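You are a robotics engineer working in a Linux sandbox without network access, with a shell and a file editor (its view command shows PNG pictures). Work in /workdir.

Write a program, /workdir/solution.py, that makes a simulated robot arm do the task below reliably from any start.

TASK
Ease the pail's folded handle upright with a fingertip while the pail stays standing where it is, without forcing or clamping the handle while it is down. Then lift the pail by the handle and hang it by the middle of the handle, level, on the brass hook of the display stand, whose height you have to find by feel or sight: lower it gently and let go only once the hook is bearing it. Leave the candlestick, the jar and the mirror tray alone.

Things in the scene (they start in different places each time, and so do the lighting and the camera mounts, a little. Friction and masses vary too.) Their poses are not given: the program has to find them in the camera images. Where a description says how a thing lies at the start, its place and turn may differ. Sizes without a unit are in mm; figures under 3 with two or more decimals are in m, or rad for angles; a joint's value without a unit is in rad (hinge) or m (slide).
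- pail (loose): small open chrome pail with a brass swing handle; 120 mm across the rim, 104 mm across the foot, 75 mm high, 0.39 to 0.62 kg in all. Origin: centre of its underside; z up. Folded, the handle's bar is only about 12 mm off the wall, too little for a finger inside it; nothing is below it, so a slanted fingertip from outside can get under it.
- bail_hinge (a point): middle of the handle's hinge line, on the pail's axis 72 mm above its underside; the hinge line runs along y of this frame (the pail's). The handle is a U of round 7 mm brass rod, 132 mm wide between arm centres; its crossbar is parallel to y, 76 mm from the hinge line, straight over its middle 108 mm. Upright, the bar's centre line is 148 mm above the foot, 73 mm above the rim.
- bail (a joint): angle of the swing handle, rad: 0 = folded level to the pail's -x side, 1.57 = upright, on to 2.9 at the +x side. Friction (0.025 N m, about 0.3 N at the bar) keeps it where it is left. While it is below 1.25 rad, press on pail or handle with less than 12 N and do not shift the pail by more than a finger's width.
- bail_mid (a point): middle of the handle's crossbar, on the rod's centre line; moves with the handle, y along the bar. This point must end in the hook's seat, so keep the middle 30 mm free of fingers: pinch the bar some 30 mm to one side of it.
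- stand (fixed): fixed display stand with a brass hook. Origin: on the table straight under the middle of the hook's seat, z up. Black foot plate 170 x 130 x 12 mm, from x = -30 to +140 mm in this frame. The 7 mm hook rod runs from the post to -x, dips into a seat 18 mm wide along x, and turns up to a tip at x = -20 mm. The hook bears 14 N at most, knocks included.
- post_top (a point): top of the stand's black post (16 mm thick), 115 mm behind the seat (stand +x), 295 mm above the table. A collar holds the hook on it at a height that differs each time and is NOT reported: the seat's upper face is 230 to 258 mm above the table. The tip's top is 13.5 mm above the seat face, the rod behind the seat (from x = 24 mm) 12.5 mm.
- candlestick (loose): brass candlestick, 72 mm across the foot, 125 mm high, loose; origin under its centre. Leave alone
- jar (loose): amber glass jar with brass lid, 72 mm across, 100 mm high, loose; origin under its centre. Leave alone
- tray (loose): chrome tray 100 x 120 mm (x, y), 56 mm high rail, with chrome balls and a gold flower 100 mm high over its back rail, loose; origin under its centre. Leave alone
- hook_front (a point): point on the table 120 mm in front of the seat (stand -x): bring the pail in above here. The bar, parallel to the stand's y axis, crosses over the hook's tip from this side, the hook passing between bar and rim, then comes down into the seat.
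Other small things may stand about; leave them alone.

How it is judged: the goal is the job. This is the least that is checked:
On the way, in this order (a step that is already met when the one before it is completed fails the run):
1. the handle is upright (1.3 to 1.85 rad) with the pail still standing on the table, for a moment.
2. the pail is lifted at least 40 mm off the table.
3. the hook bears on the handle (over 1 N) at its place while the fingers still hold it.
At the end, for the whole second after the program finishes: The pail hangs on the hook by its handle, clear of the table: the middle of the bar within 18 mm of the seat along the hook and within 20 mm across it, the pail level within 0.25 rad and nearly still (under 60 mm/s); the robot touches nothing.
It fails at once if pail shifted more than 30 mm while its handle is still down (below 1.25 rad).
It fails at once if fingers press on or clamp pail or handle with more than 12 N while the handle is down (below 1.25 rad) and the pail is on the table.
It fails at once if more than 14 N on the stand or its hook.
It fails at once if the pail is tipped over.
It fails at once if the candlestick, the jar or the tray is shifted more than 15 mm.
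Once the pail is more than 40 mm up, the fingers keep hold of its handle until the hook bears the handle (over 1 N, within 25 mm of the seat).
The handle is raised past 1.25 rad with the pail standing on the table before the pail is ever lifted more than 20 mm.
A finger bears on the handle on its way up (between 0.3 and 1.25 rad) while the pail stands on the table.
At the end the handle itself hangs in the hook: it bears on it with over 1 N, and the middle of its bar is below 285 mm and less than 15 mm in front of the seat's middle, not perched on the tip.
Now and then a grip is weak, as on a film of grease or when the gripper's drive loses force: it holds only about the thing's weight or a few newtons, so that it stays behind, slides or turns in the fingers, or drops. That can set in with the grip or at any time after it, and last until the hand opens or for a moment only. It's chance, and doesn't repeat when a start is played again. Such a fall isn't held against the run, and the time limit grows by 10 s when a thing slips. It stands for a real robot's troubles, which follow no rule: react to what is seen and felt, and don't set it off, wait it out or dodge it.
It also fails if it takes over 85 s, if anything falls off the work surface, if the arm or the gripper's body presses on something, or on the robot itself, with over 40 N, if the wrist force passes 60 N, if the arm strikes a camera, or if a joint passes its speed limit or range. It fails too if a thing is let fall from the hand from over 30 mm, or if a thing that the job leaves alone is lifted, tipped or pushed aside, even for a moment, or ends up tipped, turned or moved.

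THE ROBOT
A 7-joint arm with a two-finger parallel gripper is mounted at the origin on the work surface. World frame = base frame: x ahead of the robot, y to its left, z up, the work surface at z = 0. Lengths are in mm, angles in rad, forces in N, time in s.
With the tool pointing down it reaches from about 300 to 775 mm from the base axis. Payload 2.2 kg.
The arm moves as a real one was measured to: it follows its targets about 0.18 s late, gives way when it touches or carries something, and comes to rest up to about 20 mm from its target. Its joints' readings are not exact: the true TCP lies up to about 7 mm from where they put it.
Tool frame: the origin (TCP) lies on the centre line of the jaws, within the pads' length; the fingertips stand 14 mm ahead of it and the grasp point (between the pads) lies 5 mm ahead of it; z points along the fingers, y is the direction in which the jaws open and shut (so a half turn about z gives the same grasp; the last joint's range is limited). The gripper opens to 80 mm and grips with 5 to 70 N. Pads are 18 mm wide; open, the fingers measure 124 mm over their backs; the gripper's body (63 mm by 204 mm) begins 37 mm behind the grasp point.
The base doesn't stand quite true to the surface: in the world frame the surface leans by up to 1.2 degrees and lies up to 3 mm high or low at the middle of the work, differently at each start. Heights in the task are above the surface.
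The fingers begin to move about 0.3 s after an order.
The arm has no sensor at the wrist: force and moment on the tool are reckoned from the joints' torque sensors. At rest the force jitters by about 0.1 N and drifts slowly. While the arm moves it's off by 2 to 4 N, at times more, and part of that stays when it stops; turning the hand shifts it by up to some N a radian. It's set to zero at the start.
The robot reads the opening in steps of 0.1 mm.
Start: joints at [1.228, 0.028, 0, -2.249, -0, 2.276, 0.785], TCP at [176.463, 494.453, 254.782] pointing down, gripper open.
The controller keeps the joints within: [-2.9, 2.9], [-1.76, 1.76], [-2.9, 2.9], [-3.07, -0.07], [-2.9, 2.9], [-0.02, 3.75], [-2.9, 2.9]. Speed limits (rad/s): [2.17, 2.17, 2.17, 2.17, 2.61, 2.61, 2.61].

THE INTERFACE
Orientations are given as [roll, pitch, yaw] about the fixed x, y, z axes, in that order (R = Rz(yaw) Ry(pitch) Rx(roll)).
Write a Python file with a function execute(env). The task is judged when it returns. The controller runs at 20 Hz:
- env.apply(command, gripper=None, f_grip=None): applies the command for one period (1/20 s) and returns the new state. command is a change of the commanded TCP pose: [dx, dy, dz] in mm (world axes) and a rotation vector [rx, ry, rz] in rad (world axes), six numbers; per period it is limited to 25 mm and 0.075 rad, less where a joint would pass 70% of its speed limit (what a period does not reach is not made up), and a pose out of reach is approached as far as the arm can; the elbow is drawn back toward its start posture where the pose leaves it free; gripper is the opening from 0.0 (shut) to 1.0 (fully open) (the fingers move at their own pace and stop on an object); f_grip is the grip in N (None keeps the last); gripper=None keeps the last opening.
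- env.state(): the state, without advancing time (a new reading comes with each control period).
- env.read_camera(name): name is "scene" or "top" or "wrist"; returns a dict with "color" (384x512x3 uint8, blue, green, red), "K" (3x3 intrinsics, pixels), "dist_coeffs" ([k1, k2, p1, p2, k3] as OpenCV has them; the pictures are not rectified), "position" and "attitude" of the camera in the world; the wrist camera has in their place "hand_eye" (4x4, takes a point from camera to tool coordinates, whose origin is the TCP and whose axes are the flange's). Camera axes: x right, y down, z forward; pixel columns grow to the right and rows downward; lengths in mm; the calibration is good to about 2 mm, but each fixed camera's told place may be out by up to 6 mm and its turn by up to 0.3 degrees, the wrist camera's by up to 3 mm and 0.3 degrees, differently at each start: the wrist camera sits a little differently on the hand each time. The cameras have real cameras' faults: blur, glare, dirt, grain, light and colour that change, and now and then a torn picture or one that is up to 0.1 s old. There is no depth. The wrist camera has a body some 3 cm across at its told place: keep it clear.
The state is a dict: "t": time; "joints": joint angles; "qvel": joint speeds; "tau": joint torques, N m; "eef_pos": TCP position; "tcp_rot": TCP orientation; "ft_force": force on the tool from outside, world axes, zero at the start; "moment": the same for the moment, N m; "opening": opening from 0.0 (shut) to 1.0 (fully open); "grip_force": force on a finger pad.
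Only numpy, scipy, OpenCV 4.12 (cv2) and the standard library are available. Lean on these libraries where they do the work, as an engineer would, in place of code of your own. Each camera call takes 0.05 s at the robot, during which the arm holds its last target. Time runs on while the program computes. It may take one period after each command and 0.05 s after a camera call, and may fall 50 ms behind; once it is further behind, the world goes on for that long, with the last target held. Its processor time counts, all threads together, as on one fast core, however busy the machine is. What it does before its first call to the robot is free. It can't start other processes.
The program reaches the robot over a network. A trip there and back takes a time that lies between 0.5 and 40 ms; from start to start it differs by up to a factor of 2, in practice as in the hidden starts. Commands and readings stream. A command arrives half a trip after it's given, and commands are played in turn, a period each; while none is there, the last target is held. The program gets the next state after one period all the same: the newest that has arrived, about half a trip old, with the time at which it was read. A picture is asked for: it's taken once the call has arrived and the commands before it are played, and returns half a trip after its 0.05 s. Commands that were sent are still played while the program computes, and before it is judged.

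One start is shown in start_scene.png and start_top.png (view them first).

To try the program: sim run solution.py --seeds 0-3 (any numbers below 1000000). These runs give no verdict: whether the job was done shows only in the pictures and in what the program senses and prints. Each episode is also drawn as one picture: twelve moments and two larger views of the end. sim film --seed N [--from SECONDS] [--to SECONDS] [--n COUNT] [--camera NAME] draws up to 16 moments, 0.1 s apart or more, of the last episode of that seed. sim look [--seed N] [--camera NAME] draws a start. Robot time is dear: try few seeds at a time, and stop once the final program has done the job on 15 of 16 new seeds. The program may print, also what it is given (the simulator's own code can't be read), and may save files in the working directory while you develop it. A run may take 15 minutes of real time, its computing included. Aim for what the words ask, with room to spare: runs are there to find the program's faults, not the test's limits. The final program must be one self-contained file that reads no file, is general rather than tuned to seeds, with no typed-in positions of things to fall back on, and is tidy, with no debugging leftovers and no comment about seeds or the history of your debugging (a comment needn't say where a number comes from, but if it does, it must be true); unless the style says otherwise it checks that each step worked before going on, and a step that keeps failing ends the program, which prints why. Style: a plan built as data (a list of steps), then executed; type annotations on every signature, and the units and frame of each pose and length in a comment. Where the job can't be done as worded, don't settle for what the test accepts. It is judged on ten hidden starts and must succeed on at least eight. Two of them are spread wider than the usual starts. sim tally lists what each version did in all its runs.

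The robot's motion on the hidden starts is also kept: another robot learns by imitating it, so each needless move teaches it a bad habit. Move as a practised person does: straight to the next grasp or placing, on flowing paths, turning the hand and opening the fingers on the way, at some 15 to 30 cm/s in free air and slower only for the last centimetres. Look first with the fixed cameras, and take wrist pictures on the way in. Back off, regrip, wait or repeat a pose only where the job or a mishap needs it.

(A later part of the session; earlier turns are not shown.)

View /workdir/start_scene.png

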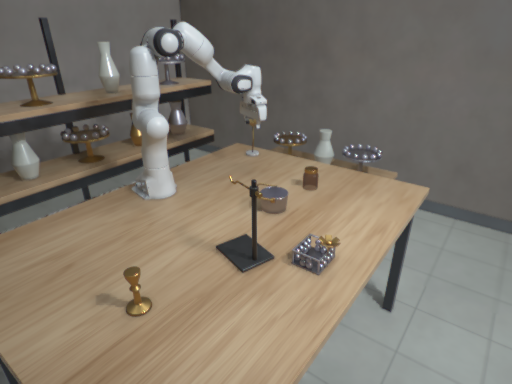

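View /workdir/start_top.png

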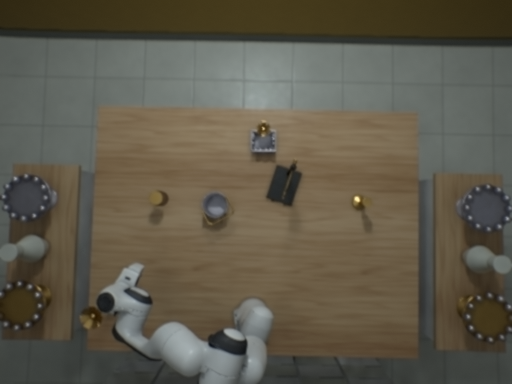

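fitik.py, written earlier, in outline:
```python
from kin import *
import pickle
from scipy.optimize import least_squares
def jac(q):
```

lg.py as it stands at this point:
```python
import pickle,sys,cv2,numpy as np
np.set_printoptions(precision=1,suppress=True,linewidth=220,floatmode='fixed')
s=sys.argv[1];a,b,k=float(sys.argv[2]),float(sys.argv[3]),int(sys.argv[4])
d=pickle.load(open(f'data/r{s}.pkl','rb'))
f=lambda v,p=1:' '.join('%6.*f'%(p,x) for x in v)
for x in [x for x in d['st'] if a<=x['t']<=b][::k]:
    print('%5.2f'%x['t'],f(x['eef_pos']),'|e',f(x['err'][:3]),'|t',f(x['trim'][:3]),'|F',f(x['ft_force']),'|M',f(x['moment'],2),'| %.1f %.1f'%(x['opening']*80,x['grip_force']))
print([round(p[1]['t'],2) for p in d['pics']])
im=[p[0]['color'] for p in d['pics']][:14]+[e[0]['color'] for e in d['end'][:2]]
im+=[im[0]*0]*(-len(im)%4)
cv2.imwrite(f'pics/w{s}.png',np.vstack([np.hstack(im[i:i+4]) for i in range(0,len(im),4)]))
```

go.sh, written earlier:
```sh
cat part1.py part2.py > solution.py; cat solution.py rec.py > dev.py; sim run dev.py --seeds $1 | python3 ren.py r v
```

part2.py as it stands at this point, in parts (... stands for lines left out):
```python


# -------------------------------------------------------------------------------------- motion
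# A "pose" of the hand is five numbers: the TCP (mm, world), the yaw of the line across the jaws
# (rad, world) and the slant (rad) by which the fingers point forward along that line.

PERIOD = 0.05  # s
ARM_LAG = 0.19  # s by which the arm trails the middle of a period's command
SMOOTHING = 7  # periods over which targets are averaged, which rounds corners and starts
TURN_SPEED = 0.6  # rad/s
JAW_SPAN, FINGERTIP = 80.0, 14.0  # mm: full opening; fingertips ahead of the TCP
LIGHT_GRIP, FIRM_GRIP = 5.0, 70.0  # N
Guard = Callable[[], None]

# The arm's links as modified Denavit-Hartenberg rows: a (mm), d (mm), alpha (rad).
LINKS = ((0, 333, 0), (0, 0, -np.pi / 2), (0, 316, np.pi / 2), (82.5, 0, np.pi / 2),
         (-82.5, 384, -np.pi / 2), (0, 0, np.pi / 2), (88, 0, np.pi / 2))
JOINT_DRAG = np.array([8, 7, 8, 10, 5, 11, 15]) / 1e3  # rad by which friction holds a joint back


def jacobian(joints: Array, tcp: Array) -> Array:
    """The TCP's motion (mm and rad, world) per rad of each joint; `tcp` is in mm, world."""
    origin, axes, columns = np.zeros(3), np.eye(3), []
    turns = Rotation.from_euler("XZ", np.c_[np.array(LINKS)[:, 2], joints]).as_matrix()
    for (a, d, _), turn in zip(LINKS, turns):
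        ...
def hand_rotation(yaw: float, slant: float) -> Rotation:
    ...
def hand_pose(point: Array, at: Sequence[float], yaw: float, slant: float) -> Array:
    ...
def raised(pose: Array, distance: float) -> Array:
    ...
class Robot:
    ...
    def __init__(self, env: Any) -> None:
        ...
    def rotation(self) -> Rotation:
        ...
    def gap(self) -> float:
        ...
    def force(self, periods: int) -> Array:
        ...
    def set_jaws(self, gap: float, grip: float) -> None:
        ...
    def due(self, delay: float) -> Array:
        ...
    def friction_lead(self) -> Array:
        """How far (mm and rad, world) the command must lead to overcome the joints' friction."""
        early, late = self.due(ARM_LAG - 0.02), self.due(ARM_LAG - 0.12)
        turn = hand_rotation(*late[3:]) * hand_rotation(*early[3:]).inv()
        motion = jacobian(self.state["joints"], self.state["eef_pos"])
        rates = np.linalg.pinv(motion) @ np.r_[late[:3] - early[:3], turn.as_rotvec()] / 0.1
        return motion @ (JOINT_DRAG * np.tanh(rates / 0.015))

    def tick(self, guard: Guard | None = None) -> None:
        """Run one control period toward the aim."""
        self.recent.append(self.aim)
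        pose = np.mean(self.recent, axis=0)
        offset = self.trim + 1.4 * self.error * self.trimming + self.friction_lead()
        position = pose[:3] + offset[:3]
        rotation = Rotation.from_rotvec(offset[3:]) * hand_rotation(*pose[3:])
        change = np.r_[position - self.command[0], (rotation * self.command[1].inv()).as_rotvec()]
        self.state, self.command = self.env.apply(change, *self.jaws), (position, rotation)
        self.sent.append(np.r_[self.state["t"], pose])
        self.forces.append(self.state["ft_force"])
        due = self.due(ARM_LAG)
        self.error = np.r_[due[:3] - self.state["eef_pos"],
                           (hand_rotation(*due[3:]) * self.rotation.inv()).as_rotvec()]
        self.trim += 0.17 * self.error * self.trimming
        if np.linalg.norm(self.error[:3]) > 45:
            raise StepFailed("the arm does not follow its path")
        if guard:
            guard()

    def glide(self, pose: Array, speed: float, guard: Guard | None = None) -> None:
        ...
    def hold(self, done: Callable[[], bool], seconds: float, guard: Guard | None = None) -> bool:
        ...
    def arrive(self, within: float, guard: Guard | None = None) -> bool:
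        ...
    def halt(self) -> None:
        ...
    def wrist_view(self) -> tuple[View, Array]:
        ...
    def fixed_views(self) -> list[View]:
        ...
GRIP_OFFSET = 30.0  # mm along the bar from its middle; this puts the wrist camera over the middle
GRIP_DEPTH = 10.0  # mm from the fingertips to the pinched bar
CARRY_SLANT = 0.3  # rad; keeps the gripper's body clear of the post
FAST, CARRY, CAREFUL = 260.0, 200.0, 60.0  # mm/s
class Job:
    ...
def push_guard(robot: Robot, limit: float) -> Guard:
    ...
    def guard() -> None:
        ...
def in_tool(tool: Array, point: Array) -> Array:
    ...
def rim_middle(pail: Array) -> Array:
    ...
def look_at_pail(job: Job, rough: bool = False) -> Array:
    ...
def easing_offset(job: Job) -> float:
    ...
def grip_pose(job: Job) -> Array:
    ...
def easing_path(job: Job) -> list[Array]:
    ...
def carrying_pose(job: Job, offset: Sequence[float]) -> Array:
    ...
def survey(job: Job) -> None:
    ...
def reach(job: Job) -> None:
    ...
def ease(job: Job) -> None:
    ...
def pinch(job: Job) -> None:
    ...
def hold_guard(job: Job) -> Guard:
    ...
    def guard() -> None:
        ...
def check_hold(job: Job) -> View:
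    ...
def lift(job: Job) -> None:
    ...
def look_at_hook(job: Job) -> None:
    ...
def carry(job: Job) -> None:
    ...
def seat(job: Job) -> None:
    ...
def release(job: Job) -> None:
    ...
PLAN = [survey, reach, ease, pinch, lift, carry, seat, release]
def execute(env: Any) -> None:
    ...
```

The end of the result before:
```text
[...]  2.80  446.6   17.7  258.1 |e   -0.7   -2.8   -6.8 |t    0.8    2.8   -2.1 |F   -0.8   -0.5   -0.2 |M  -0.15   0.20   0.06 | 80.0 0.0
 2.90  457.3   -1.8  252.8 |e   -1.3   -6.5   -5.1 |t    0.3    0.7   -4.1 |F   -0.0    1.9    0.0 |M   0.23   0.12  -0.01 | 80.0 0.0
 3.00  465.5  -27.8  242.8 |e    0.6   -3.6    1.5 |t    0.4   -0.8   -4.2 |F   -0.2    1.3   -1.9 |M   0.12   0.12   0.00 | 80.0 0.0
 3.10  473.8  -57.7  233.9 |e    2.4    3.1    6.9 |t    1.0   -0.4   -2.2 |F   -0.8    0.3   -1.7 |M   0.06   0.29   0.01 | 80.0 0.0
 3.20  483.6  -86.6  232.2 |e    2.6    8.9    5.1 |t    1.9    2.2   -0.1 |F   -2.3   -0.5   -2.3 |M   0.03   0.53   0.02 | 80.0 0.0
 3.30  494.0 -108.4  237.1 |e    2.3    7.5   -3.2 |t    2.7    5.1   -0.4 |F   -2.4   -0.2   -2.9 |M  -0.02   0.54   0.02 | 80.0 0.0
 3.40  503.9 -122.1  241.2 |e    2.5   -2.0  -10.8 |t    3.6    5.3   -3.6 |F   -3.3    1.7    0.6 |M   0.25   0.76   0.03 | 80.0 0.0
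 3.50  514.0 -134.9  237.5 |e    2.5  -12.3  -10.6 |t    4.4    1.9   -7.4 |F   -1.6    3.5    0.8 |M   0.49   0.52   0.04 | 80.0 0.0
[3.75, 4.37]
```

```bash
cd /workdir; python3 - <<'E'
s=open('part2.py').read()
s=s.replace('''JOINT_DRAG = np.array([8, 7, 8, 10, 5, 11, 15]) / 1e3  # rad by which friction holds a joint back
''','''JOINT_DRAG = np.array([5, 7, 5, 10, 3, 8, 15]) / 1e3  # rad by which friction holds a joint back
JOINT_LAG = np.array([-4, 3, -4, 3, -2, 3, -3]) / 1e2  # s by which a joint trails the average one
STIFFEN, TRIM_RATE = 0.4, 0.09  # shares of the pose error: added at once; accumulated per period
''')
s=s.replace("1.4 * self.error","STIFFEN * self.error").replace("0.17 * self.error","TRIM_RATE * self.error")
s=s.replace("np.tanh(rates / 0.015))","np.tanh(rates / 0.015) + JOINT_LAG * rates)")
s=s.replace("self.due(ARM_LAG - 0.02), self.due(ARM_LAG - 0.12)","self.due(LEAD + 0.1), self.due(LEAD)")
s=s.replace("SMOOTHING = 7","LEAD = 0.03\nSMOOTHING = 7")
open('part2.py','w').write(s)
E
cat > mock.py <<'E'
import fitik as F, numpy as np, types, sys
from scipy.spatial.transform import Rotation as Rot
class Mock:
    def __init__(s,rng):
        s.q=F.Q0.copy();s.v=np.zeros(7);s.qc=s.q.copy();s.t=0;s.hist=[(-1,s.qc)];s.gap=1.;s.gq=[1.]*6
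        s.tau=np.array([.12,.2,.12,.2,.15,.2,.15]);s.m=np.array([15,18,13,16,8,11,10])/1e3
        s.db=np.array([5,7.5,5,10,3,8,16])/1e3*rng.uniform(.6,1.4,7);s.g=rng.normal(0,.005,7)*[0,1,0,1,.3,.3,0];s.dl=rng.uniform(.015,.05);s.qs=[];s.lost=0;s.log=[]
    def run(s,T):
        for _ in range(int(round(T/.005))):
            s.t+=.005;qc=next(q for t,q in s.hist[::-1] if t<=s.t-s.dl)
            f=qc-s.q+s.g-s.tau*s.v;v=s.v+f/s.m*.005;d=s.db/s.m*.005;s.v=np.sign(v)*np.maximum(abs(v)-d,0);s.q=s.q+s.v*.005
    def apply(s,d,g=None,f=None):
        p=F.fk(s.qc,F.L)[0][:3,3]+d[:3];s.qc=F.ctl(s.qc,d,.02,1,.02,np.array([0,0,1,0,1,0,0]),3);s.lost+=np.linalg.norm(F.fk(s.qc,F.L)[0][:3,3]-p)
        s.hist=s.hist[-5:]+[(s.t,s.qc)];s.run(.05);s.gq=s.gq[1:]+[g];s.gap+=np.clip(max(s.gq[0],7/80)-s.gap,-.06,.06);s.qs.append(s.q);return s.state()
    def state(s):
        T=F.fk(s.q,F.L)[0]
        return dict(t=s.t,joints=s.q,qvel=s.v,eef_pos=T[:3,3],tcp_rot=Rot.from_matrix(T[:3,:3]).as_euler('xyz'),ft_force=np.zeros(3),moment=np.zeros(3),opening=s.gap,grip_force=70 if s.gap<.1 else 0)
def trial(a):
    seed,over,steps=a
    S=types.ModuleType('S');sys.modules['S']=S;exec(open('part1.py').read()+open('part2.py').read(),S.__dict__);S.__dict__.update(over);S.print=lambda *a:0
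    rng=np.random.default_rng(seed);env=Mock(rng);sg=rng.choice([-1,1])
    while 1:
        p=np.array([rng.uniform(410,710),sg*rng.uniform(60,350),0,rng.uniform(-.7,.7),0,0,rng.uniform(0,.3)]);st=np.array([rng.uniform(450,640),-sg*rng.uniform(70,350),0,rng.uniform(-.35,.35),0,0,rng.uniform(230,258)])
        if 470<np.hypot(*p[:2])<740 and abs(p[1]-st[1])>220:break
    job=S.Job(S.Robot(env));job.pail=p.copy();job.stand=st;R=job.robot
    def look(j,rough=False):
        env.run(.07+.1*rough);R.state=env.state();return S.transform(R.state['eef_pos'],R.rotation)
    S.look_at_pail=look;S.check_hold=S.look_at_hook=look
    tk=R.tick;out={};cur=[]
    def t(g=None):tk(g);cur.append(np.r_[R.error,R.state['t']])
    R.tick=t
    for n in steps:
        cur.clear()
        try:getattr(S,n)(job)
        except S.StepFailed as e:out['fail']=(n,str(e));break
        out[n]=np.array(cur)
    Q=np.array(env.qs);out.update(p=p,st=st,lost=env.lost,lim=np.minimum(Q-F.LO,F.HI-Q).min(),vmax=abs(np.diff(Q,axis=0)).max()*20,t=env.t)
    return out
if __name__=='__main__':
    from multiprocessing import Pool
    np.set_printoptions(precision=2,suppress=True,linewidth=200)
    P=Pool(4)
    for o in [{},dict(STIFFEN=0),dict(STIFFEN=.7),dict(TRIM_RATE=.05),dict(TRIM_RATE=.13),dict(LEAD=0.),dict(LEAD=.08),dict(ARM_LAG=.16),dict(ARM_LAG=.22),dict(JOINT_DRAG=0),dict(JOINT_LAG=0)]:
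        O=P.map(trial,[(i,o,['reach','ease']) for i in range(12)]);O=[x for x in O if 'ease' in x]
        print(o,len(O),'ease max',np.mean([abs(x['ease'][8:,:3]).max(0) for x in O],0),np.max([abs(x['ease'][8:,:3]).max(0) for x in O],0),'reach',np.mean([abs(x['reach'][:,:3]).max(0) for x in O],0))
E
time OMP_NUM_THREADS=1 python3 mock.py
```

```text
{} 11 ease max [1.75 2.63 1.99] [3.15 4.65 3.92] reach [3.5  5.26 3.86]
{'STIFFEN': 0} 11 ease max [2.15 3.38 2.18] [4.1  6.84 3.79] reach [3.99 6.09 4.27]
{'STIFFEN': 0.7} 11 ease max [1.66 2.66 1.83] [3.6  4.22 3.54] reach [3.63 5.18 3.91]
{'TRIM_RATE': 0.05} 11 ease max [1.83 3.06 2.1 ] [3.69 4.16 4.16] reach [3.62 5.35 3.72]
{'TRIM_RATE': 0.13} 12 ease max [1.9  2.95 1.96] [3.16 7.17 3.79] reach [3.64 5.06 3.9 ]
{'LEAD': 0.0} 12 ease max [2.09 3.02 2.1 ] [4.05 7.63 4.09] reach [4.4  5.35 4.22]
{'LEAD': 0.08} 12 ease max [1.76 3.08 2.17] [3.52 7.15 4.35] reach [3.96 5.08 4.48]
{'ARM_LAG': 0.16} 12 ease max [1.89 2.81 2.6 ] [2.61 5.74 5.4 ] reach [4.3  5.66 3.73]
{'ARM_LAG': 0.22} 12 ease max [2.59 3.43 2.23] [4.7  9.5  4.02] reach [6.09 7.94 4.77]
{'JOINT_DRAG': 0} 12 ease max [3.67 3.87 4.84] [6.68 8.12 6.28] reach [5.95 4.9  6.19]
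{'JOINT_LAG': 0} 10 ease max [1.91 3.31 2.5 ] [3.78 4.8  3.88] reach [7.97 8.83 5.02]

real	0m7.620s
user	0m26.753s
sys	0m0.177s
```

```bash
cd /workdir; sed -i 's/LEAD = 0.03/LEAD = 0.04/; s/ARM_LAG = 0.19/ARM_LAG = 0.18/' part2.py; sh go.sh 0-0; python3 lg.py 0 3.5 30 2
```

View /workdir/pics/w0.png

```text
seed 0: ran (20.39 s, 0.25 s of it while the program computed)
  peaks (forces smoothed over 0.04 s; joint_speed as a share of its limit): {'wrist_N': 6.28, 'joint_speed': 0.31}
  printed:
    survey 0.2417 [ 635.76 -187.07    0.04   -0.26    0.      0.      0.08]
    reach 4.45 [ 641.69 -194.56    4.4    -0.23    0.     -0.      0.06]
    bar [28.57 -4.21  1.21] 14.757763975155278
    ease 8.2167 [ 641.29 -196.77    4.91   -0.23   -0.     -0.      1.5 ]
    pinch 8.375 [ 641.17 -197.06    4.75   -0.24   -0.01   -0.      1.59]
    hold 8.9917 [30.01  2.06  3.92] [28.95  2.15  3.06] [ 27.51 -19.26  73.69] [ 28.77 -19.94  72.64] [-0.24 -0.04 -0.01  1.6 ] 0.69170046
    lift 8.9917 [ 641.17 -197.06    4.75   -0.24   -0.01   -0.      1.59]
    hold 11.8583 [36.11 13.3  13.88] [28.95  2.15  3.06] [ 28.   -20.47  78.09] [ 28.77 -19.94  72.64] [ 0.18 -0.13  0.13  1.6 ] 0.3882109
    hook [586.62 148.67 257.83] [590.78 148.63   2.5    0.14  -0.    -0.02 255.37] 0.60410327
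    hold 13.275 [30.9   2.14  3.65] [28.95  2.15  3.06] [ 27.59 -19.08  73.42] [ 28.77 -19.94  72.64] [ 0.13 -0.04 -0.02  1.59] 0.5858468
    hook [581.77 149.57 260.79] [577.83 149.    -1.14   0.14  -0.     0.02 261.96] 0.8166126
    carry 13.275 [ 641.17 -197.06    4.75   -0.24   -0.01   -0.      1.59]
    seat 13.6417 -6.300340573765068 [582.88 120.49 266.58   0.14   0.3 ]
    seated 16.6417
    seat 17.2417 [ 641.17 -197.06    4.75   -0.24   -0.01   -0.      1.59]
    release 18.8917 [ 641.17 -197.06    4.75   -0.24   -0.01   -0.      1.59]
seed 0 drawn, picture: /workdir/pics/film_55_0.png
1 run
 3.51  517.5 -152.1  228.6 |e   -0.0    2.5   -2.1 |t    3.1  -10.7   -4.2 |F   -0.6    1.3   -1.2 |M   0.26   0.35  -0.01 | 80.0 0.0
 3.61  527.0 -174.2  223.7 |e   -0.1    4.3   -1.6 |t    3.1  -10.1   -4.5 |F   -1.3   -1.5   -2.9 |M  -0.22   0.48   0.03 | 80.0 0.0
 3.71  535.6 -190.9  216.5 |e   -1.1    7.0   -1.3 |t    3.0   -8.9   -4.7 |F   -0.2   -0.9   -0.3 |M   0.00   0.37  -0.02 | 80.0 0.0
 3.94  546.7 -201.0  185.8 |e   -0.3    6.9    5.2 |t    2.8   -7.6   -4.3 |F   -2.4    0.5   -2.0 |M   0.17   0.80   0.03 | 80.0 0.0
 4.04  547.0 -200.3  174.8 |e    0.5    5.7   13.2 |t    2.9   -6.5   -2.2 |F   -1.7    1.4   -1.8 |M   0.33   0.79   0.01 | 80.0 0.0
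 4.14  550.5 -198.9  170.0 |e   -1.2    3.7   13.4 |t    2.7   -5.8    0.3 |F   -1.1    1.6   -0.5 |M   0.38   0.64   0.03 | 80.0 0.0
 4.24  555.2 -200.1  168.3 |e   -1.4    3.0    4.9 |t    2.5   -5.2    1.6 |F   -0.4   -0.8   -0.3 |M  -0.04   0.54   0.01 | 80.0 0.0
 4.34  558.7 -203.0  167.0 |e   -0.4    3.3   -3.0 |t    2.4   -4.6    1.3 |F   -3.5    0.5   -2.7 |M   0.14   1.14   0.03 | 80.0 0.0
 4.50  563.4 -205.6  158.1 |e    2.2    1.1   -7.1 |t    2.6   -4.3    0.2 |F   -1.3   -0.5    0.2 |M   0.01   0.75   0.01 | 80.0 0.0
 4.60  566.9 -207.3  150.1 |e    2.6    0.2   -5.8 |t    3.1   -4.2   -0.9 |F   -1.9    0.5   -0.3 |M   0.18   0.88   0.02 | 80.0 0.0
 4.70  570.8 -208.6  141.6 |e    1.1    0.1   -2.0 |t    3.3   -4.2   -1.4 |F   -1.3    1.3    0.8 |M   0.33   0.74   0.04 | 80.0 0.0
 4.80  574.8 -210.4  132.5 |e    0.7    0.3   -1.2 |t    3.5   -4.2   -1.7 |F   -2.3    1.2   -1.2 |M   0.29   0.96   0.05 | 80.0 0.0
 4.90  578.2 -212.1  123.3 |e    0.3    1.1    0.2 |t    3.5   -4.0   -1.7 |F   -1.7    0.9   -1.5 |M   0.23   0.88   0.03 | 80.0 0.0
 5.00  580.7 -212.8  115.1 |e    0.1    1.6    1.3 |t    3.6   -3.7   -1.5 |F   -2.6    0.2   -2.0 |M   0.11   1.03   0.03 | 80.0 0.0
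 5.10  582.9 -212.8  108.3 |e    0.0    1.3    1.8 |t    3.6   -3.5   -1.2 |F   -2.5    0.4   -0.7 |M   0.16   0.99   0.04 | 80.0 0.0
 5.20  585.0 -212.5  103.1 |e   -0.0    0.5    1.4 |t    3.6   -3.4   -0.9 |F   -2.6   -0.2   -0.2 |M   0.04   0.99   0.04 | 80.0 0.0
 5.30  587.2 -212.2   98.6 |e   -0.1   -0.2    0.1 |t    3.5   -3.4   -0.8 |F   -0.2    1.6   -1.8 |M   0.34   0.60   0.04 | 80.0 0.0
 5.40  589.3 -212.4   93.9 |e   -0.1   -0.5   -1.0 |t    3.5   -3.5   -1.0 |F   -1.0    0.4   -1.2 |M   0.13   0.73   0.02 | 80.0 0.0
 5.50  591.0 -213.1   89.0 |e    0.0   -0.3   -1.1 |t    3.5   -3.5   -1.2 |F   -1.0    0.4   -1.9 |M   0.14   0.74   0.03 | 80.0 0.0
 5.60  592.3 -214.0   84.4 |e    0.0    0.3    0.1 |t    3.5   -3.5   -1.2 |F   -2.3    1.6   -0.7 |M   0.38   0.96   0.06 | 80.0 0.0
 5.70  593.1 -214.6   81.3 |e   -0.2    0.8    1.5 |t    3.5   -3.4   -1.0 |F   -1.1   -0.8   -2.4 |M  -0.08   0.76   0.01 | 80.0 0.0
 5.80  593.4 -214.9   80.5 |e   -0.3    1.0    2.6 |t    3.5   -3.2   -0.6 |F   -1.4    0.7   -1.1 |M   0.21   0.79   0.03 | 80.0 0.0
 5.90  594.1 -214.7   81.1 |e   -0.7    0.7    3.8 |t    3.4   -3.1    0.0 |F   -1.1   -0.2   -1.1 |M   0.05   0.76   0.01 | 80.0 0.0
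 6.00  595.2 -214.3   83.0 |e   -1.5    0.2    5.0 |t    3.1   -3.0    0.9 |F   -0.8    1.5   -2.1 |M   0.35   0.74   0.04 | 80.0 0.0
 6.10  597.1 -214.0   86.9 |e   -2.8   -0.2    5.3 |t    2.7   -3.0    1.8 |F   -1.7    2.4   -3.1 |M   0.46   0.89   0.06 | 80.0 0.0
 6.20  598.6 -213.3   91.8 |e   -3.8   -1.0    4.8 |t    2.0   -3.1    2.7 |F   -0.0   -0.1   -2.0 |M   0.03   0.61   0.00 | 80.0 0.3
 6.30  599.6 -213.4   97.2 |e   -4.2   -1.0    3.8 |t    1.3   -3.3    3.5 |F   -1.9    2.0   -2.1 |M   0.43   0.92   0.07 | 80.0 0.2
 6.40  600.5 -213.8  103.2 |e   -4.5   -0.7    2.3 |t    0.5   -3.5    3.9 |F   -1.0    0.4   -1.5 |M   0.17   0.76   0.03 | 80.0 0.3
 6.50  602.0 -214.4  110.0 |e   -5.1   -0.4    0.5 |t   -0.4   -3.6    4.1 |F   -1.7    0.0   -1.5 |M   0.09   0.87   0.04 | 80.0 0.4
 6.60  603.5 -215.1  117.3 |e   -5.6    0.1   -1.6 |t   -1.4   -3.6    3.9 |F   -0.8   -0.0   -1.3 |M   0.09   0.71   0.02 | 80.0 0.3
 6.70  604.6 -216.0  124.3 |e   -5.1    0.6   -3.2 |t   -2.4   -3.5    3.4 |F   -0.2    2.3   -2.6 |M   0.47   0.66   0.06 | 80.0 0.2
 6.80  604.9 -216.7  130.4 |e   -3.6    0.8   -3.9 |t   -3.1   -3.3    2.7 |F   -3.7    1.4   -2.4 |M   0.32   1.26   0.07 | 80.0 0.2
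 6.90  605.3 -217.1  135.5 |e   -1.4    0.6   -3.5 |t   -3.4   -3.2    2.1 |F   -1.9    1.0    1.1 |M   0.30   0.86   0.04 | 80.0 0.2
 7.00  607.1 -217.6  140.1 |e    0.3    0.3   -2.7 |t   -3.4   -3.2    1.5 |F   -3.0    0.7   -3.2 |M   0.15   1.11   0.05 | 80.0 0.2
 7.10  610.7 -218.5  144.6 |e    1.3    0.1   -1.9 |t   -3.2   -3.1    1.2 |F   -2.8    1.8   -1.1 |M   0.37   1.05   0.06 | 80.0 0.2
 7.20  613.9 -219.3  148.5 |e    2.8   -0.2   -1.2 |t   -2.8   -3.2    0.9 |F   -0.5    2.7   -2.1 |M   0.51   0.64   0.04 | 80.0 0.2
 7.30  616.5 -219.6  151.6 |e    5.0   -1.0   -0.6 |t   -2.0   -3.3    0.8 |F   -1.3   -1.8   -2.3 |M  -0.30   0.75   0.00 | 80.0 0.2
 7.40  620.3 -220.6  154.3 |e    6.1   -1.2   -0.7 |t   -0.9   -3.5    0.7 |F   -2.1   -0.2   -0.6 |M   0.01   0.87   0.03 | 80.0 0.4
 7.50  624.7 -221.6  156.5 |e    5.4   -1.0   -1.3 |t    0.1   -3.7    0.4 |F   -0.8    1.8    0.5 |M   0.39   0.62   0.02 | 80.0 0.4
 7.60  628.8 -222.6  157.3 |e    3.9   -0.7   -1.3 |t    0.9   -3.9    0.2 |F   -0.3    1.6   -1.1 |M   0.33   0.54   0.02 | 75.3 0.3
 7.70  631.4 -223.3  156.6 |e    2.1   -0.2   -0.4 |t    1.3   -3.9    0.1 |F   -0.8    1.9   -1.4 |M   0.39   0.64   0.02 | 66.0 0.2
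 7.80  632.3 -223.6  155.6 |e    1.3    0.1    0.6 |t    1.6   -3.9    0.1 |F   -0.7    2.1   -1.5 |M   0.41   0.63   0.03 | 56.2 0.2
 7.90  632.2 -223.6  155.2 |e    1.4    0.1    1.0 |t    1.8   -3.9    0.3 |F   -0.5    1.6   -0.6 |M   0.33   0.54   0.01 | 46.2 0.2
 8.00  632.2 -223.5  155.2 |e    1.4    0.1    1.0 |t    2.1   -3.9    0.5 |F   -0.6    1.1   -1.0 |M   0.26   0.58   0.02 | 36.2 0.2
 8.10  632.2 -223.5  155.2 |e    1.4    0.1    1.0 |t    2.3   -3.9    0.7 |F   -0.2    1.6   -1.2 |M   0.35   0.52   0.02 | 26.4 0.2
 8.27  632.2 -223.5  155.2 |e    1.4    0.0    1.0 |t    2.5   -3.9    0.9 |F   -1.0    1.2   -0.9 |M   0.27   0.65   0.02 | 9.8 0.2
 8.43  632.2 -223.5  155.2 |e    1.4    0.0    1.0 |t    2.8   -3.9    1.1 |F   -1.0    0.6   -0.0 |M   0.19   0.65  -0.00 | 5.5 70.0
 8.53  632.2 -223.5  155.2 |e    1.3    0.0    1.2 |t    3.0   -3.8    1.3 |F   -1.2    0.7   -0.3 |M   0.20   0.67  -0.00 | 5.5 70.0
 8.62  632.4 -223.6  155.3 |e    1.2    0.1    2.1 |t    3.2   -3.8    1.6 |F   -1.2    0.5   -3.1 |M   0.20   0.83   0.04 | 5.5 70.0
 8.72  632.6 -223.4  155.6 |e    0.9   -0.1    5.6 |t    3.4   -3.8    2.4 |F   -1.3    1.0   -4.3 |M   0.27   0.90   0.06 | 5.5 70.0
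 8.82  633.4 -223.2  157.2 |e    0.1   -0.3   10.4 |t    3.5   -3.9    4.0 |F   -1.5    1.5   -7.3 |M   0.21   1.09   0.04 | 5.5 70.0
 8.93  634.3 -223.5  162.3 |e   -0.8    0.0   13.9 |t    3.4   -3.9    6.4 |F   -0.8    0.6   -6.8 |M   0.09   0.95   0.03 | 5.5 70.0
 9.09  636.3 -224.3  181.1 |e   -2.7    0.8   10.2 |t    2.9   -3.8    8.4 |F   -1.3    1.2   -6.3 |M   0.17   1.02   0.04 | 5.5 70.0
 9.19  636.5 -224.3  192.6 |e   -3.4    1.5    3.5 |t    2.3   -3.5    9.4 |F   -0.9   -2.3   -4.6 |M  -0.42   0.90  -0.02 | 5.5 70.0
 9.29  635.5 -221.7  201.7 |e   -4.6    2.4    2.7 |t    1.6   -3.2    9.8 |F    1.0   -1.1   -6.7 |M  -0.23   0.64  -0.04 | 5.5 70.0
 9.39  632.8 -214.7  210.1 |e   -6.9    3.0    5.1 |t    0.5   -2.6   10.6 |F   -2.0   -0.1   -7.4 |M  -0.09   1.16   0.01 | 5.5 70.0
 9.49  627.5 -202.8  219.7 |e   -9.1    2.7    7.1 |t   -1.1   -2.1   11.8 |F   -0.2    0.6   -8.1 |M   0.01   0.87   0.01 | 5.5 70.0
 9.59  619.1 -188.6  232.1 |e   -9.5    2.2    6.8 |t   -2.8   -1.7   13.1 |F   -1.0    0.6   -6.6 |M   0.01   1.00   0.04 | 5.5 70.0
 9.69  608.3 -174.0  247.2 |e   -7.6    1.3    3.9 |t   -4.3   -1.4   13.9 |F   -0.9   -0.4   -7.6 |M  -0.24   0.99   0.02 | 5.5 70.0
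 9.79  596.6 -159.1  262.8 |e   -4.8    0.3    0.2 |t   -5.3   -1.3   14.1 |F   -2.1    1.2   -5.9 |M   0.04   1.14   0.04 | 5.5 70.0
 9.89  584.6 -143.9  275.5 |e   -2.2   -0.2   -3.2 |t   -5.8   -1.3   13.7 |F   -3.4   -1.0   -3.3 |M  -0.29   1.32   0.06 | 5.5 70.0
 9.99  572.7 -128.4  283.0 |e   -0.3   -0.2   -4.2 |t   -5.9   -1.4   12.9 |F   -3.7    0.0   -5.7 |M  -0.20   1.34   0.06 | 5.5 70.0
10.09  560.7 -112.2  285.1 |e    1.0    0.2   -2.7 |t   -5.8   -1.4   12.3 |F   -2.1    1.8   -4.0 |M   0.15   1.09   0.05 | 5.5 70.0
10.19  549.3  -95.8  284.8 |e    1.4    0.7   -0.4 |t   -5.5   -1.3   12.2 |F   -3.5   -0.0   -5.8 |M  -0.23   1.37   0.07 | 5.5 70.0
10.29  538.8  -79.2  284.5 |e    1.0    1.2    1.9 |t   -5.3   -1.1   12.4 |F   -2.3    2.1   -6.4 |M   0.16   1.16   0.06 | 5.5 70.0
10.39  528.4  -62.4  285.5 |e    0.4    1.4    2.9 |t   -5.2   -0.8   12.9 |F   -3.2    1.9   -8.4 |M   0.06   1.31   0.06 | 5.5 70.0
10.49  517.7  -45.5  288.0 |e    0.1    1.5    2.5 |t   -5.2   -0.6   13.4 |F   -3.5    0.5   -6.7 |M  -0.17   1.35   0.06 | 5.5 70.0
10.59  506.6  -28.6  290.9 |e    0.2    1.6    1.6 |t   -5.2   -0.3   13.7 |F   -2.5    0.9   -5.8 |M  -0.11   1.16   0.05 | 5.5 70.0
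10.69  495.4  -11.6  293.4 |e    0.8    1.7    1.1 |t   -5.0    0.0   13.9 |F   -3.4    2.1   -6.9 |M   0.08   1.32   0.06 | 5.5 70.0
10.79  485.8    5.5  295.2 |e    2.7    2.6    0.9 |t   -4.6    0.4   14.1 |F   -4.3   -0.6   -6.0 |M  -0.37   1.46   0.09 | 5.5 70.0
10.89  479.5   22.7  296.6 |e    4.8    4.2    0.6 |t   -3.9    1.1   14.2 |F   -4.1   -0.4   -6.2 |M  -0.37   1.46   0.07 | 5.5 70.0
10.99  477.2   41.7  297.6 |e    6.3    5.0    0.2 |t   -2.8    2.0   14.3 |F   -3.1    0.5   -7.0 |M  -0.25   1.30   0.06 | 5.5 70.0
11.09  476.8   62.3  299.3 |e    7.6    4.9   -1.1 |t   -1.5    2.9   14.2 |F   -4.8   -0.5   -6.5 |M  -0.45   1.61   0.08 | 5.5 70.0
11.19  478.5   83.0  302.8 |e    7.3    4.0   -4.2 |t   -0.1    3.7   13.6 |F   -4.8    1.3   -6.5 |M  -0.13   1.59   0.12 | 5.5 70.0
11.29  481.9  101.3  305.1 |e    7.1    0.9   -6.2 |t    1.1    4.0   12.5 |F   -5.7    0.4   -6.0 |M  -0.31   1.74   0.14 | 5.5 70.0
11.39  487.3  115.0  305.1 |e    7.2   -3.1   -6.0 |t    2.4    3.6   11.4 |F   -3.8    2.3   -6.0 |M   0.02   1.41   0.14 | 5.5 70.0
11.49  495.3  121.7  303.2 |e    7.0   -5.4   -4.0 |t    3.7    2.7   10.6 |F   -5.3    2.2   -6.6 |M   0.02   1.68   0.15 | 5.5 70.0
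11.59  505.5  123.5  300.5 |e    5.9   -5.9   -1.4 |t    4.9    1.6   10.2 |F   -4.2    1.5   -5.0 |M  -0.10   1.50   0.09 | 5.5 70.0
11.69  516.6  123.4  298.2 |e    3.9   -4.5    0.9 |t    5.7    0.7   10.3 |F   -3.3    0.2   -5.8 |M  -0.31   1.35   0.08 | 5.5 70.0
11.79  527.6  122.4  296.9 |e    1.7   -2.2    2.3 |t    6.1    0.2   10.7 |F   -2.7    1.0   -7.1 |M  -0.20   1.25   0.06 | 5.5 70.0
11.96  541.0  120.4  296.2 |e   -2.2    1.2    2.9 |t    5.8    0.4   11.2 |F   -1.8    0.7   -7.3 |M  -0.23   1.08   0.03 | 5.5 70.0
12.06  544.5  120.2  296.4 |e   -3.9    1.6    2.7 |t    5.1    0.7   11.7 |F   -3.5    0.1   -7.6 |M  -0.34   1.40   0.06 | 5.5 70.0
12.16  545.9  121.4  297.2 |e   -2.8    0.5    1.6 |t    4.5    0.8   12.0 |F   -3.5    0.4   -6.5 |M  -0.29   1.37   0.07 | 5.5 70.0
12.26  547.0  122.5  298.3 |e   -0.7   -0.8   -0.1 |t    4.3    0.7   12.1 |F   -5.8    1.8   -6.4 |M  -0.04   1.77   0.12 | 5.5 70.0
12.36  549.8  122.3  298.8 |e    1.5   -0.8   -1.6 |t    4.5    0.6   11.9 |F   -5.5    1.6   -4.5 |M  -0.03   1.71   0.11 | 5.5 70.0
12.46  554.7  120.9  298.3 |e    2.3    0.3   -2.2 |t    4.9    0.6   11.5 |F   -4.3    0.5   -6.6 |M  -0.27   1.48   0.09 | 5.5 70.0
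12.56  561.2  119.1  296.5 |e    1.7    1.7   -1.6 |t    5.2    0.8   11.2 |F   -4.6    1.2   -6.4 |M  -0.13   1.55   0.08 | 5.5 70.0
12.66  568.1  118.2  294.0 |e    0.6    2.4   -0.1 |t    5.4    1.2   11.1 |F   -2.9   -0.1   -6.4 |M  -0.37   1.27   0.05 | 5.5 70.0
12.76  574.7  118.3  291.4 |e   -0.2    2.0    1.4 |t    5.4    1.6   11.3 |F   -3.2    2.0   -5.5 |M   0.03   1.31   0.06 | 5.5 70.0
12.86  580.6  119.1  289.3 |e   -0.5    0.9    2.3 |t    5.3    1.8   11.6 |F   -3.5   -0.8   -5.5 |M  -0.48   1.37   0.07 | 5.5 70.0
12.96  585.4  119.9  287.8 |e   -1.1   -0.1    1.9 |t    5.1    1.8   12.0 |F   -3.2   -1.1   -5.9 |M  -0.52   1.31   0.06 | 5.5 70.0
13.06  588.7  120.5  286.8 |e   -1.7   -0.9    0.5 |t    4.9    1.7   12.2 |F   -2.0    0.3   -5.3 |M  -0.28   1.08   0.04 | 5.5 70.0
13.16  589.5  120.9  285.0 |e   -1.6   -1.3   -0.7 |t    4.5    1.5   12.1 |F   -3.4    0.9   -5.8 |M  -0.15   1.28   0.06 | 5.5 70.0
13.39  587.2  121.7  273.5 |e    0.6   -2.1    5.4 |t    4.5    1.2   12.5 |F   -4.9    0.5   -6.0 |M  -0.24   1.57   0.08 | 5.5 70.0
13.49  587.0  121.6  271.1 |e    0.8   -2.0    7.4 |t    4.6    0.8   13.8 |F   -6.2    1.7   -6.7 |M  -0.04   1.81   0.11 | 5.5 70.0
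13.59  588.2  121.6  272.1 |e   -0.5   -2.0    6.0 |t    4.6    0.4   15.0 |F   -3.5   -0.3   -5.9 |M  -0.37   1.29   0.06 | 5.5 70.0
13.69  589.6  121.7  273.6 |e   -2.6   -1.9    4.0 |t    4.5    0.3   15.4 |F   -3.2   -0.3   -6.3 |M  -0.39   1.26   0.07 | 5.5 70.0
13.79  590.1  122.1  275.0 |e   -4.3   -2.1    1.8 |t    4.5    0.3   15.4 |F   -2.8    0.4   -6.4 |M  -0.25   1.18   0.04 | 5.5 70.0
13.89  589.8  123.2  275.6 |e   -5.4   -3.0    0.4 |t    4.5    0.3   15.4 |F   -3.8    2.4   -5.1 |M   0.10   1.38   0.06 | 5.5 70.0
13.99  589.1  124.2  274.9 |e   -5.6   -3.9    0.1 |t    4.5    0.3   15.4 |F   -5.0    2.1   -5.0 |M   0.06   1.60   0.10 | 5.5 70.0
14.09  587.9  124.4  273.4 |e   -5.0   -3.9    0.7 |t    4.5    0.3   15.4 |F   -4.7    1.2   -5.9 |M  -0.11   1.53   0.09 | 5.5 70.0
14.19  586.8  123.7  271.7 |e   -3.9   -3.2    1.6 |t    4.5    0.3   15.4 |F   -3.8   -0.0   -5.5 |M  -0.31   1.38   0.07 | 5.5 70.0
14.29  586.3  122.9  270.7 |e   -3.5   -2.4    1.8 |t    4.5    0.3   15.4 |F   -4.6    0.7   -6.0 |M  -0.21   1.51   0.08 | 5.5 70.0
14.39  586.3  122.5  270.4 |e   -3.4   -2.0    1.3 |t    4.5    0.3   15.4 |F   -4.3    0.0   -5.8 |M  -0.31   1.45   0.07 | 5.5 70.0
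14.49  586.2  122.4  270.2 |e   -3.4   -1.9    0.8 |t    4.5    0.3   15.4 |F   -3.8   -0.3   -5.6 |M  -0.36   1.37   0.06 | 5.5 70.0
14.59  586.0  122.4  269.8 |e   -3.2   -1.9    0.3 |t    4.5    0.3   15.4 |F   -4.4   -0.6   -6.4 |M  -0.43   1.48   0.08 | 5.5 70.0
14.69  585.8  122.4  269.3 |e   -2.9   -2.0    0.0 |t    4.5    0.3   15.4 |F   -3.8    0.3   -7.2 |M  -0.29   1.38   0.06 | 5.5 70.0
14.79  585.5  122.4  268.7 |e   -2.6   -1.9   -0.2 |t    4.5    0.3   15.4 |F   -3.5    0.1   -7.0 |M  -0.30   1.32   0.07 | 5.5 70.0
14.89  585.2  122.3  268.2 |e   -2.3   -1.8   -0.5 |t    4.5    0.3   15.4 |F   -3.0   -0.3   -6.2 |M  -0.37   1.23   0.05 | 5.5 70.0
14.99  584.9  122.2  267.7 |e   -2.1   -1.7   -0.7 |t    4.5    0.3   15.4 |F   -3.7    0.3   -6.2 |M  -0.27   1.36   0.06 | 5.5 70.0
15.09  584.7  122.1  267.1 |e   -1.8   -1.6   -1.0 |t    4.5    0.3   15.4 |F   -4.1    0.0   -5.4 |M  -0.30   1.42   0.07 | 5.5 70.0
15.19  584.4  122.0  266.6 |e   -1.5   -1.5   -1.3 |t    4.5    0.3   15.4 |F   -4.4   -0.2   -5.0 |M  -0.35   1.49   0.08 | 5.5 70.0
15.29  584.2  122.0  266.1 |e   -1.3   -1.5   -1.6 |t    4.5    0.3   15.4 |F   -3.7   -0.7   -5.3 |M  -0.45   1.35   0.07 | 5.5 70.0
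15.39  584.0  121.9  265.4 |e   -1.1   -1.4   -1.7 |t    4.5    0.3   15.4 |F   -4.3   -0.8   -6.2 |M  -0.45   1.45   0.07 | 5.5 70.0
15.49  584.0  121.9  264.7 |e   -1.1   -1.4   -1.8 |t    4.5    0.3   15.4 |F   -5.1   -0.6   -5.9 |M  -0.42   1.61   0.09 | 5.5 70.0
15.59  584.0  121.9  263.8 |e   -1.1   -1.4   -1.7 |t    4.5    0.3   15.4 |F   -3.5   -1.2   -6.6 |M  -0.53   1.32   0.06 | 5.5 70.0
15.69  584.2  121.9  263.5 |e   -1.3   -1.4   -2.2 |t    4.5    0.3   15.4 |F   -2.1    0.2   -5.9 |M  -0.22   1.03   0.05 | 5.5 70.0
15.79  584.3  122.0  263.5 |e   -1.4   -1.5   -3.0 |t    4.5    0.3   15.4 |F   -2.4    0.7   -6.0 |M  -0.18   1.09   0.05 | 5.5 70.0
15.89  584.3  122.0  263.4 |e   -1.5   -1.5   -3.7 |t    4.5    0.3   15.4 |F   -3.3    0.8   -5.3 |M  -0.13   1.24   0.06 | 5.5 70.0
15.99  584.4  122.0  263.3 |e   -1.5   -1.5   -4.4 |t    4.5    0.3   15.4 |F   -3.5    1.4   -4.9 |M  -0.00   1.25   0.07 | 5.5 70.0
16.09  584.5  122.0  263.2 |e   -1.6   -1.5   -5.1 |t    4.5    0.3   15.4 |F   -3.5    1.6   -4.5 |M   0.04   1.24   0.08 | 5.5 70.0
16.19  584.5  122.0  263.2 |e   -1.6   -1.5   -5.9 |t    4.5    0.3   15.4 |F   -3.3    1.1   -4.3 |M  -0.03   1.20   0.06 | 5.5 70.0
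16.29  584.6  122.0  263.1 |e   -1.7   -1.5   -6.6 |t    4.5    0.3   15.4 |F   -4.2    1.2   -3.3 |M   0.00   1.31   0.08 | 5.5 70.0
16.39  584.7  122.0  263.0 |e   -1.8   -1.6   -7.3 |t    4.5    0.3   15.4 |F   -4.9    0.9   -2.8 |M  -0.04   1.45   0.10 | 5.5 70.0
16.49  584.8  122.1  263.0 |e   -1.9   -1.6   -8.1 |t    4.5    0.3   15.4 |F   -4.2    1.2   -2.9 |M   0.03   1.29   0.09 | 5.5 70.0
16.59  584.8  122.1  262.9 |e   -2.0   -1.6   -8.8 |t    4.5    0.3   15.4 |F   -4.1    1.2   -2.5 |M   0.05   1.26   0.09 | 5.5 70.0
16.69  584.9  122.1  262.8 |e   -2.0   -1.6   -9.5 |t    4.5    0.3   15.4 |F   -4.9    1.5   -2.5 |M   0.08   1.38   0.10 | 5.5 70.0
16.79  585.0  122.1  262.8 |e   -2.1   -1.6  -10.3 |t    4.5    0.3   15.4 |F   -4.7    1.4   -3.0 |M   0.09   1.33   0.09 | 5.5 70.0
16.89  585.1  122.1  262.8 |e   -2.2   -1.6  -10.6 |t    4.5    0.3   15.4 |F   -4.0    1.0   -2.6 |M   0.00   1.24   0.08 | 5.5 70.0
16.99  585.1  122.1  262.9 |e   -2.2   -1.6  -10.6 |t    4.5    0.3   15.4 |F   -4.0    0.6   -2.8 |M  -0.08   1.24   0.08 | 5.5 70.0
17.09  585.1  122.1  262.9 |e   -2.2   -1.6  -10.6 |t    4.5    0.3   15.4 |F   -4.0    0.8   -2.5 |M  -0.03   1.25   0.08 | 5.5 70.0
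17.19  585.1  122.1  262.9 |e   -2.2   -1.6  -10.6 |t    4.5    0.3   15.4 |F   -4.1    0.8   -2.6 |M  -0.03   1.26   0.08 | 5.5 70.0
17.29  585.2  122.2  263.0 |e   -2.4   -1.7  -10.7 |t    4.5    0.3   15.4 |F   -3.4    1.2   -2.7 |M   0.14   1.13   0.10 | 6.7 5.0
17.39  585.5  122.4  263.3 |e   -2.7   -1.9  -11.0 |t    4.5    0.3   15.4 |F   -3.9   -0.6   -1.7 |M  -0.26   1.18   0.08 | 6.7 5.0
17.49  585.5  122.4  263.3 |e   -2.7   -1.9  -11.0 |t    4.5    0.3   15.4 |F   -4.4   -1.2   -2.9 |M  -0.36   1.31   0.09 | 6.7 5.0
17.59  585.6  122.4  263.3 |e   -2.7   -1.9  -11.0 |t    4.5    0.3   15.4 |F   -4.3   -0.8   -2.6 |M  -0.30   1.23   0.08 | 7.8 0.0
17.69  586.0  122.3  263.6 |e   -3.1   -1.8  -11.4 |t    4.5    0.3   15.4 |F   -4.9   -0.4   -2.4 |M  -0.21   1.33   0.08 | 15.8 0.0
17.79  586.2  122.2  263.8 |e   -3.3   -1.7  -11.5 |t    4.2    0.1   14.4 |F   -5.2    0.7   -2.0 |M  -0.01   1.38   0.09 | 25.6 0.0
17.89  586.3  122.0  263.8 |e   -3.4   -1.5  -11.5 |t    3.6   -0.2   12.3 |F   -4.8    1.0   -2.4 |M   0.03   1.32   0.09 | 35.5 0.0
17.99  586.3  121.8  263.8 |e   -3.9   -1.4   -9.9 |t    2.9   -0.4   10.4 |F   -4.4    0.6   -1.2 |M  -0.02   1.24   0.07 | 39.5 0.0
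18.09  586.3  121.9  264.4 |e   -5.6   -1.7   -5.2 |t    2.0   -0.7    9.3 |F   -3.9    0.6   -1.0 |M   0.00   1.17   0.07 | 40.0 0.0
18.19  585.3  122.1  267.9 |e   -7.3   -2.3    0.2 |t    0.7   -1.1    9.1 |F   -5.0   -0.7   -3.1 |M  -0.25   1.40   0.08 | 40.0 0.0
18.29  582.1  121.9  277.1 |e   -7.8   -2.6    3.2 |t   -0.7   -1.5    9.6 |F   -1.0   -0.2   -2.1 |M  -0.15   0.69   0.02 | 40.0 0.0
18.39  577.5  121.2  291.8 |e   -7.0   -2.4    0.9 |t   -2.0   -2.0    9.9 |F   -3.0   -0.3   -1.4 |M  -0.17   1.03   0.05 | 40.0 0.0
18.49  572.5  120.0  307.3 |e   -4.8   -1.7   -5.3 |t   -3.0   -2.3    9.2 |F   -3.3    1.2   -0.1 |M   0.11   1.02   0.05 | 40.0 0.0
18.59  568.8  118.8  318.9 |e   -2.9   -0.7  -11.3 |t   -3.6   -2.5    7.4 |F   -3.8    0.3   -0.9 |M  -0.07   1.07   0.06 | 40.0 0.0
18.69  567.1  118.0  323.3 |e   -1.8    0.0  -13.7 |t   -3.9   -2.5    5.0 |F   -4.8    1.2   -0.3 |M   0.10   1.24   0.08 | 40.0 0.0
18.79  565.2  117.0  320.0 |e    0.1    1.0  -10.4 |t   -4.0   -2.4    3.0 |F   -3.4    1.4   -0.8 |M   0.15   1.06   0.06 | 40.0 0.0
18.89  562.7  116.2  314.2 |e    2.6    1.8   -4.6 |t   -3.6   -2.1    1.9 |F   -1.3   -1.8   -0.6 |M  -0.43   0.69   0.01 | 40.0 0.0
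[3.76, 4.39, 8.15, 8.32, 8.93, 11.79, 13.21]
```

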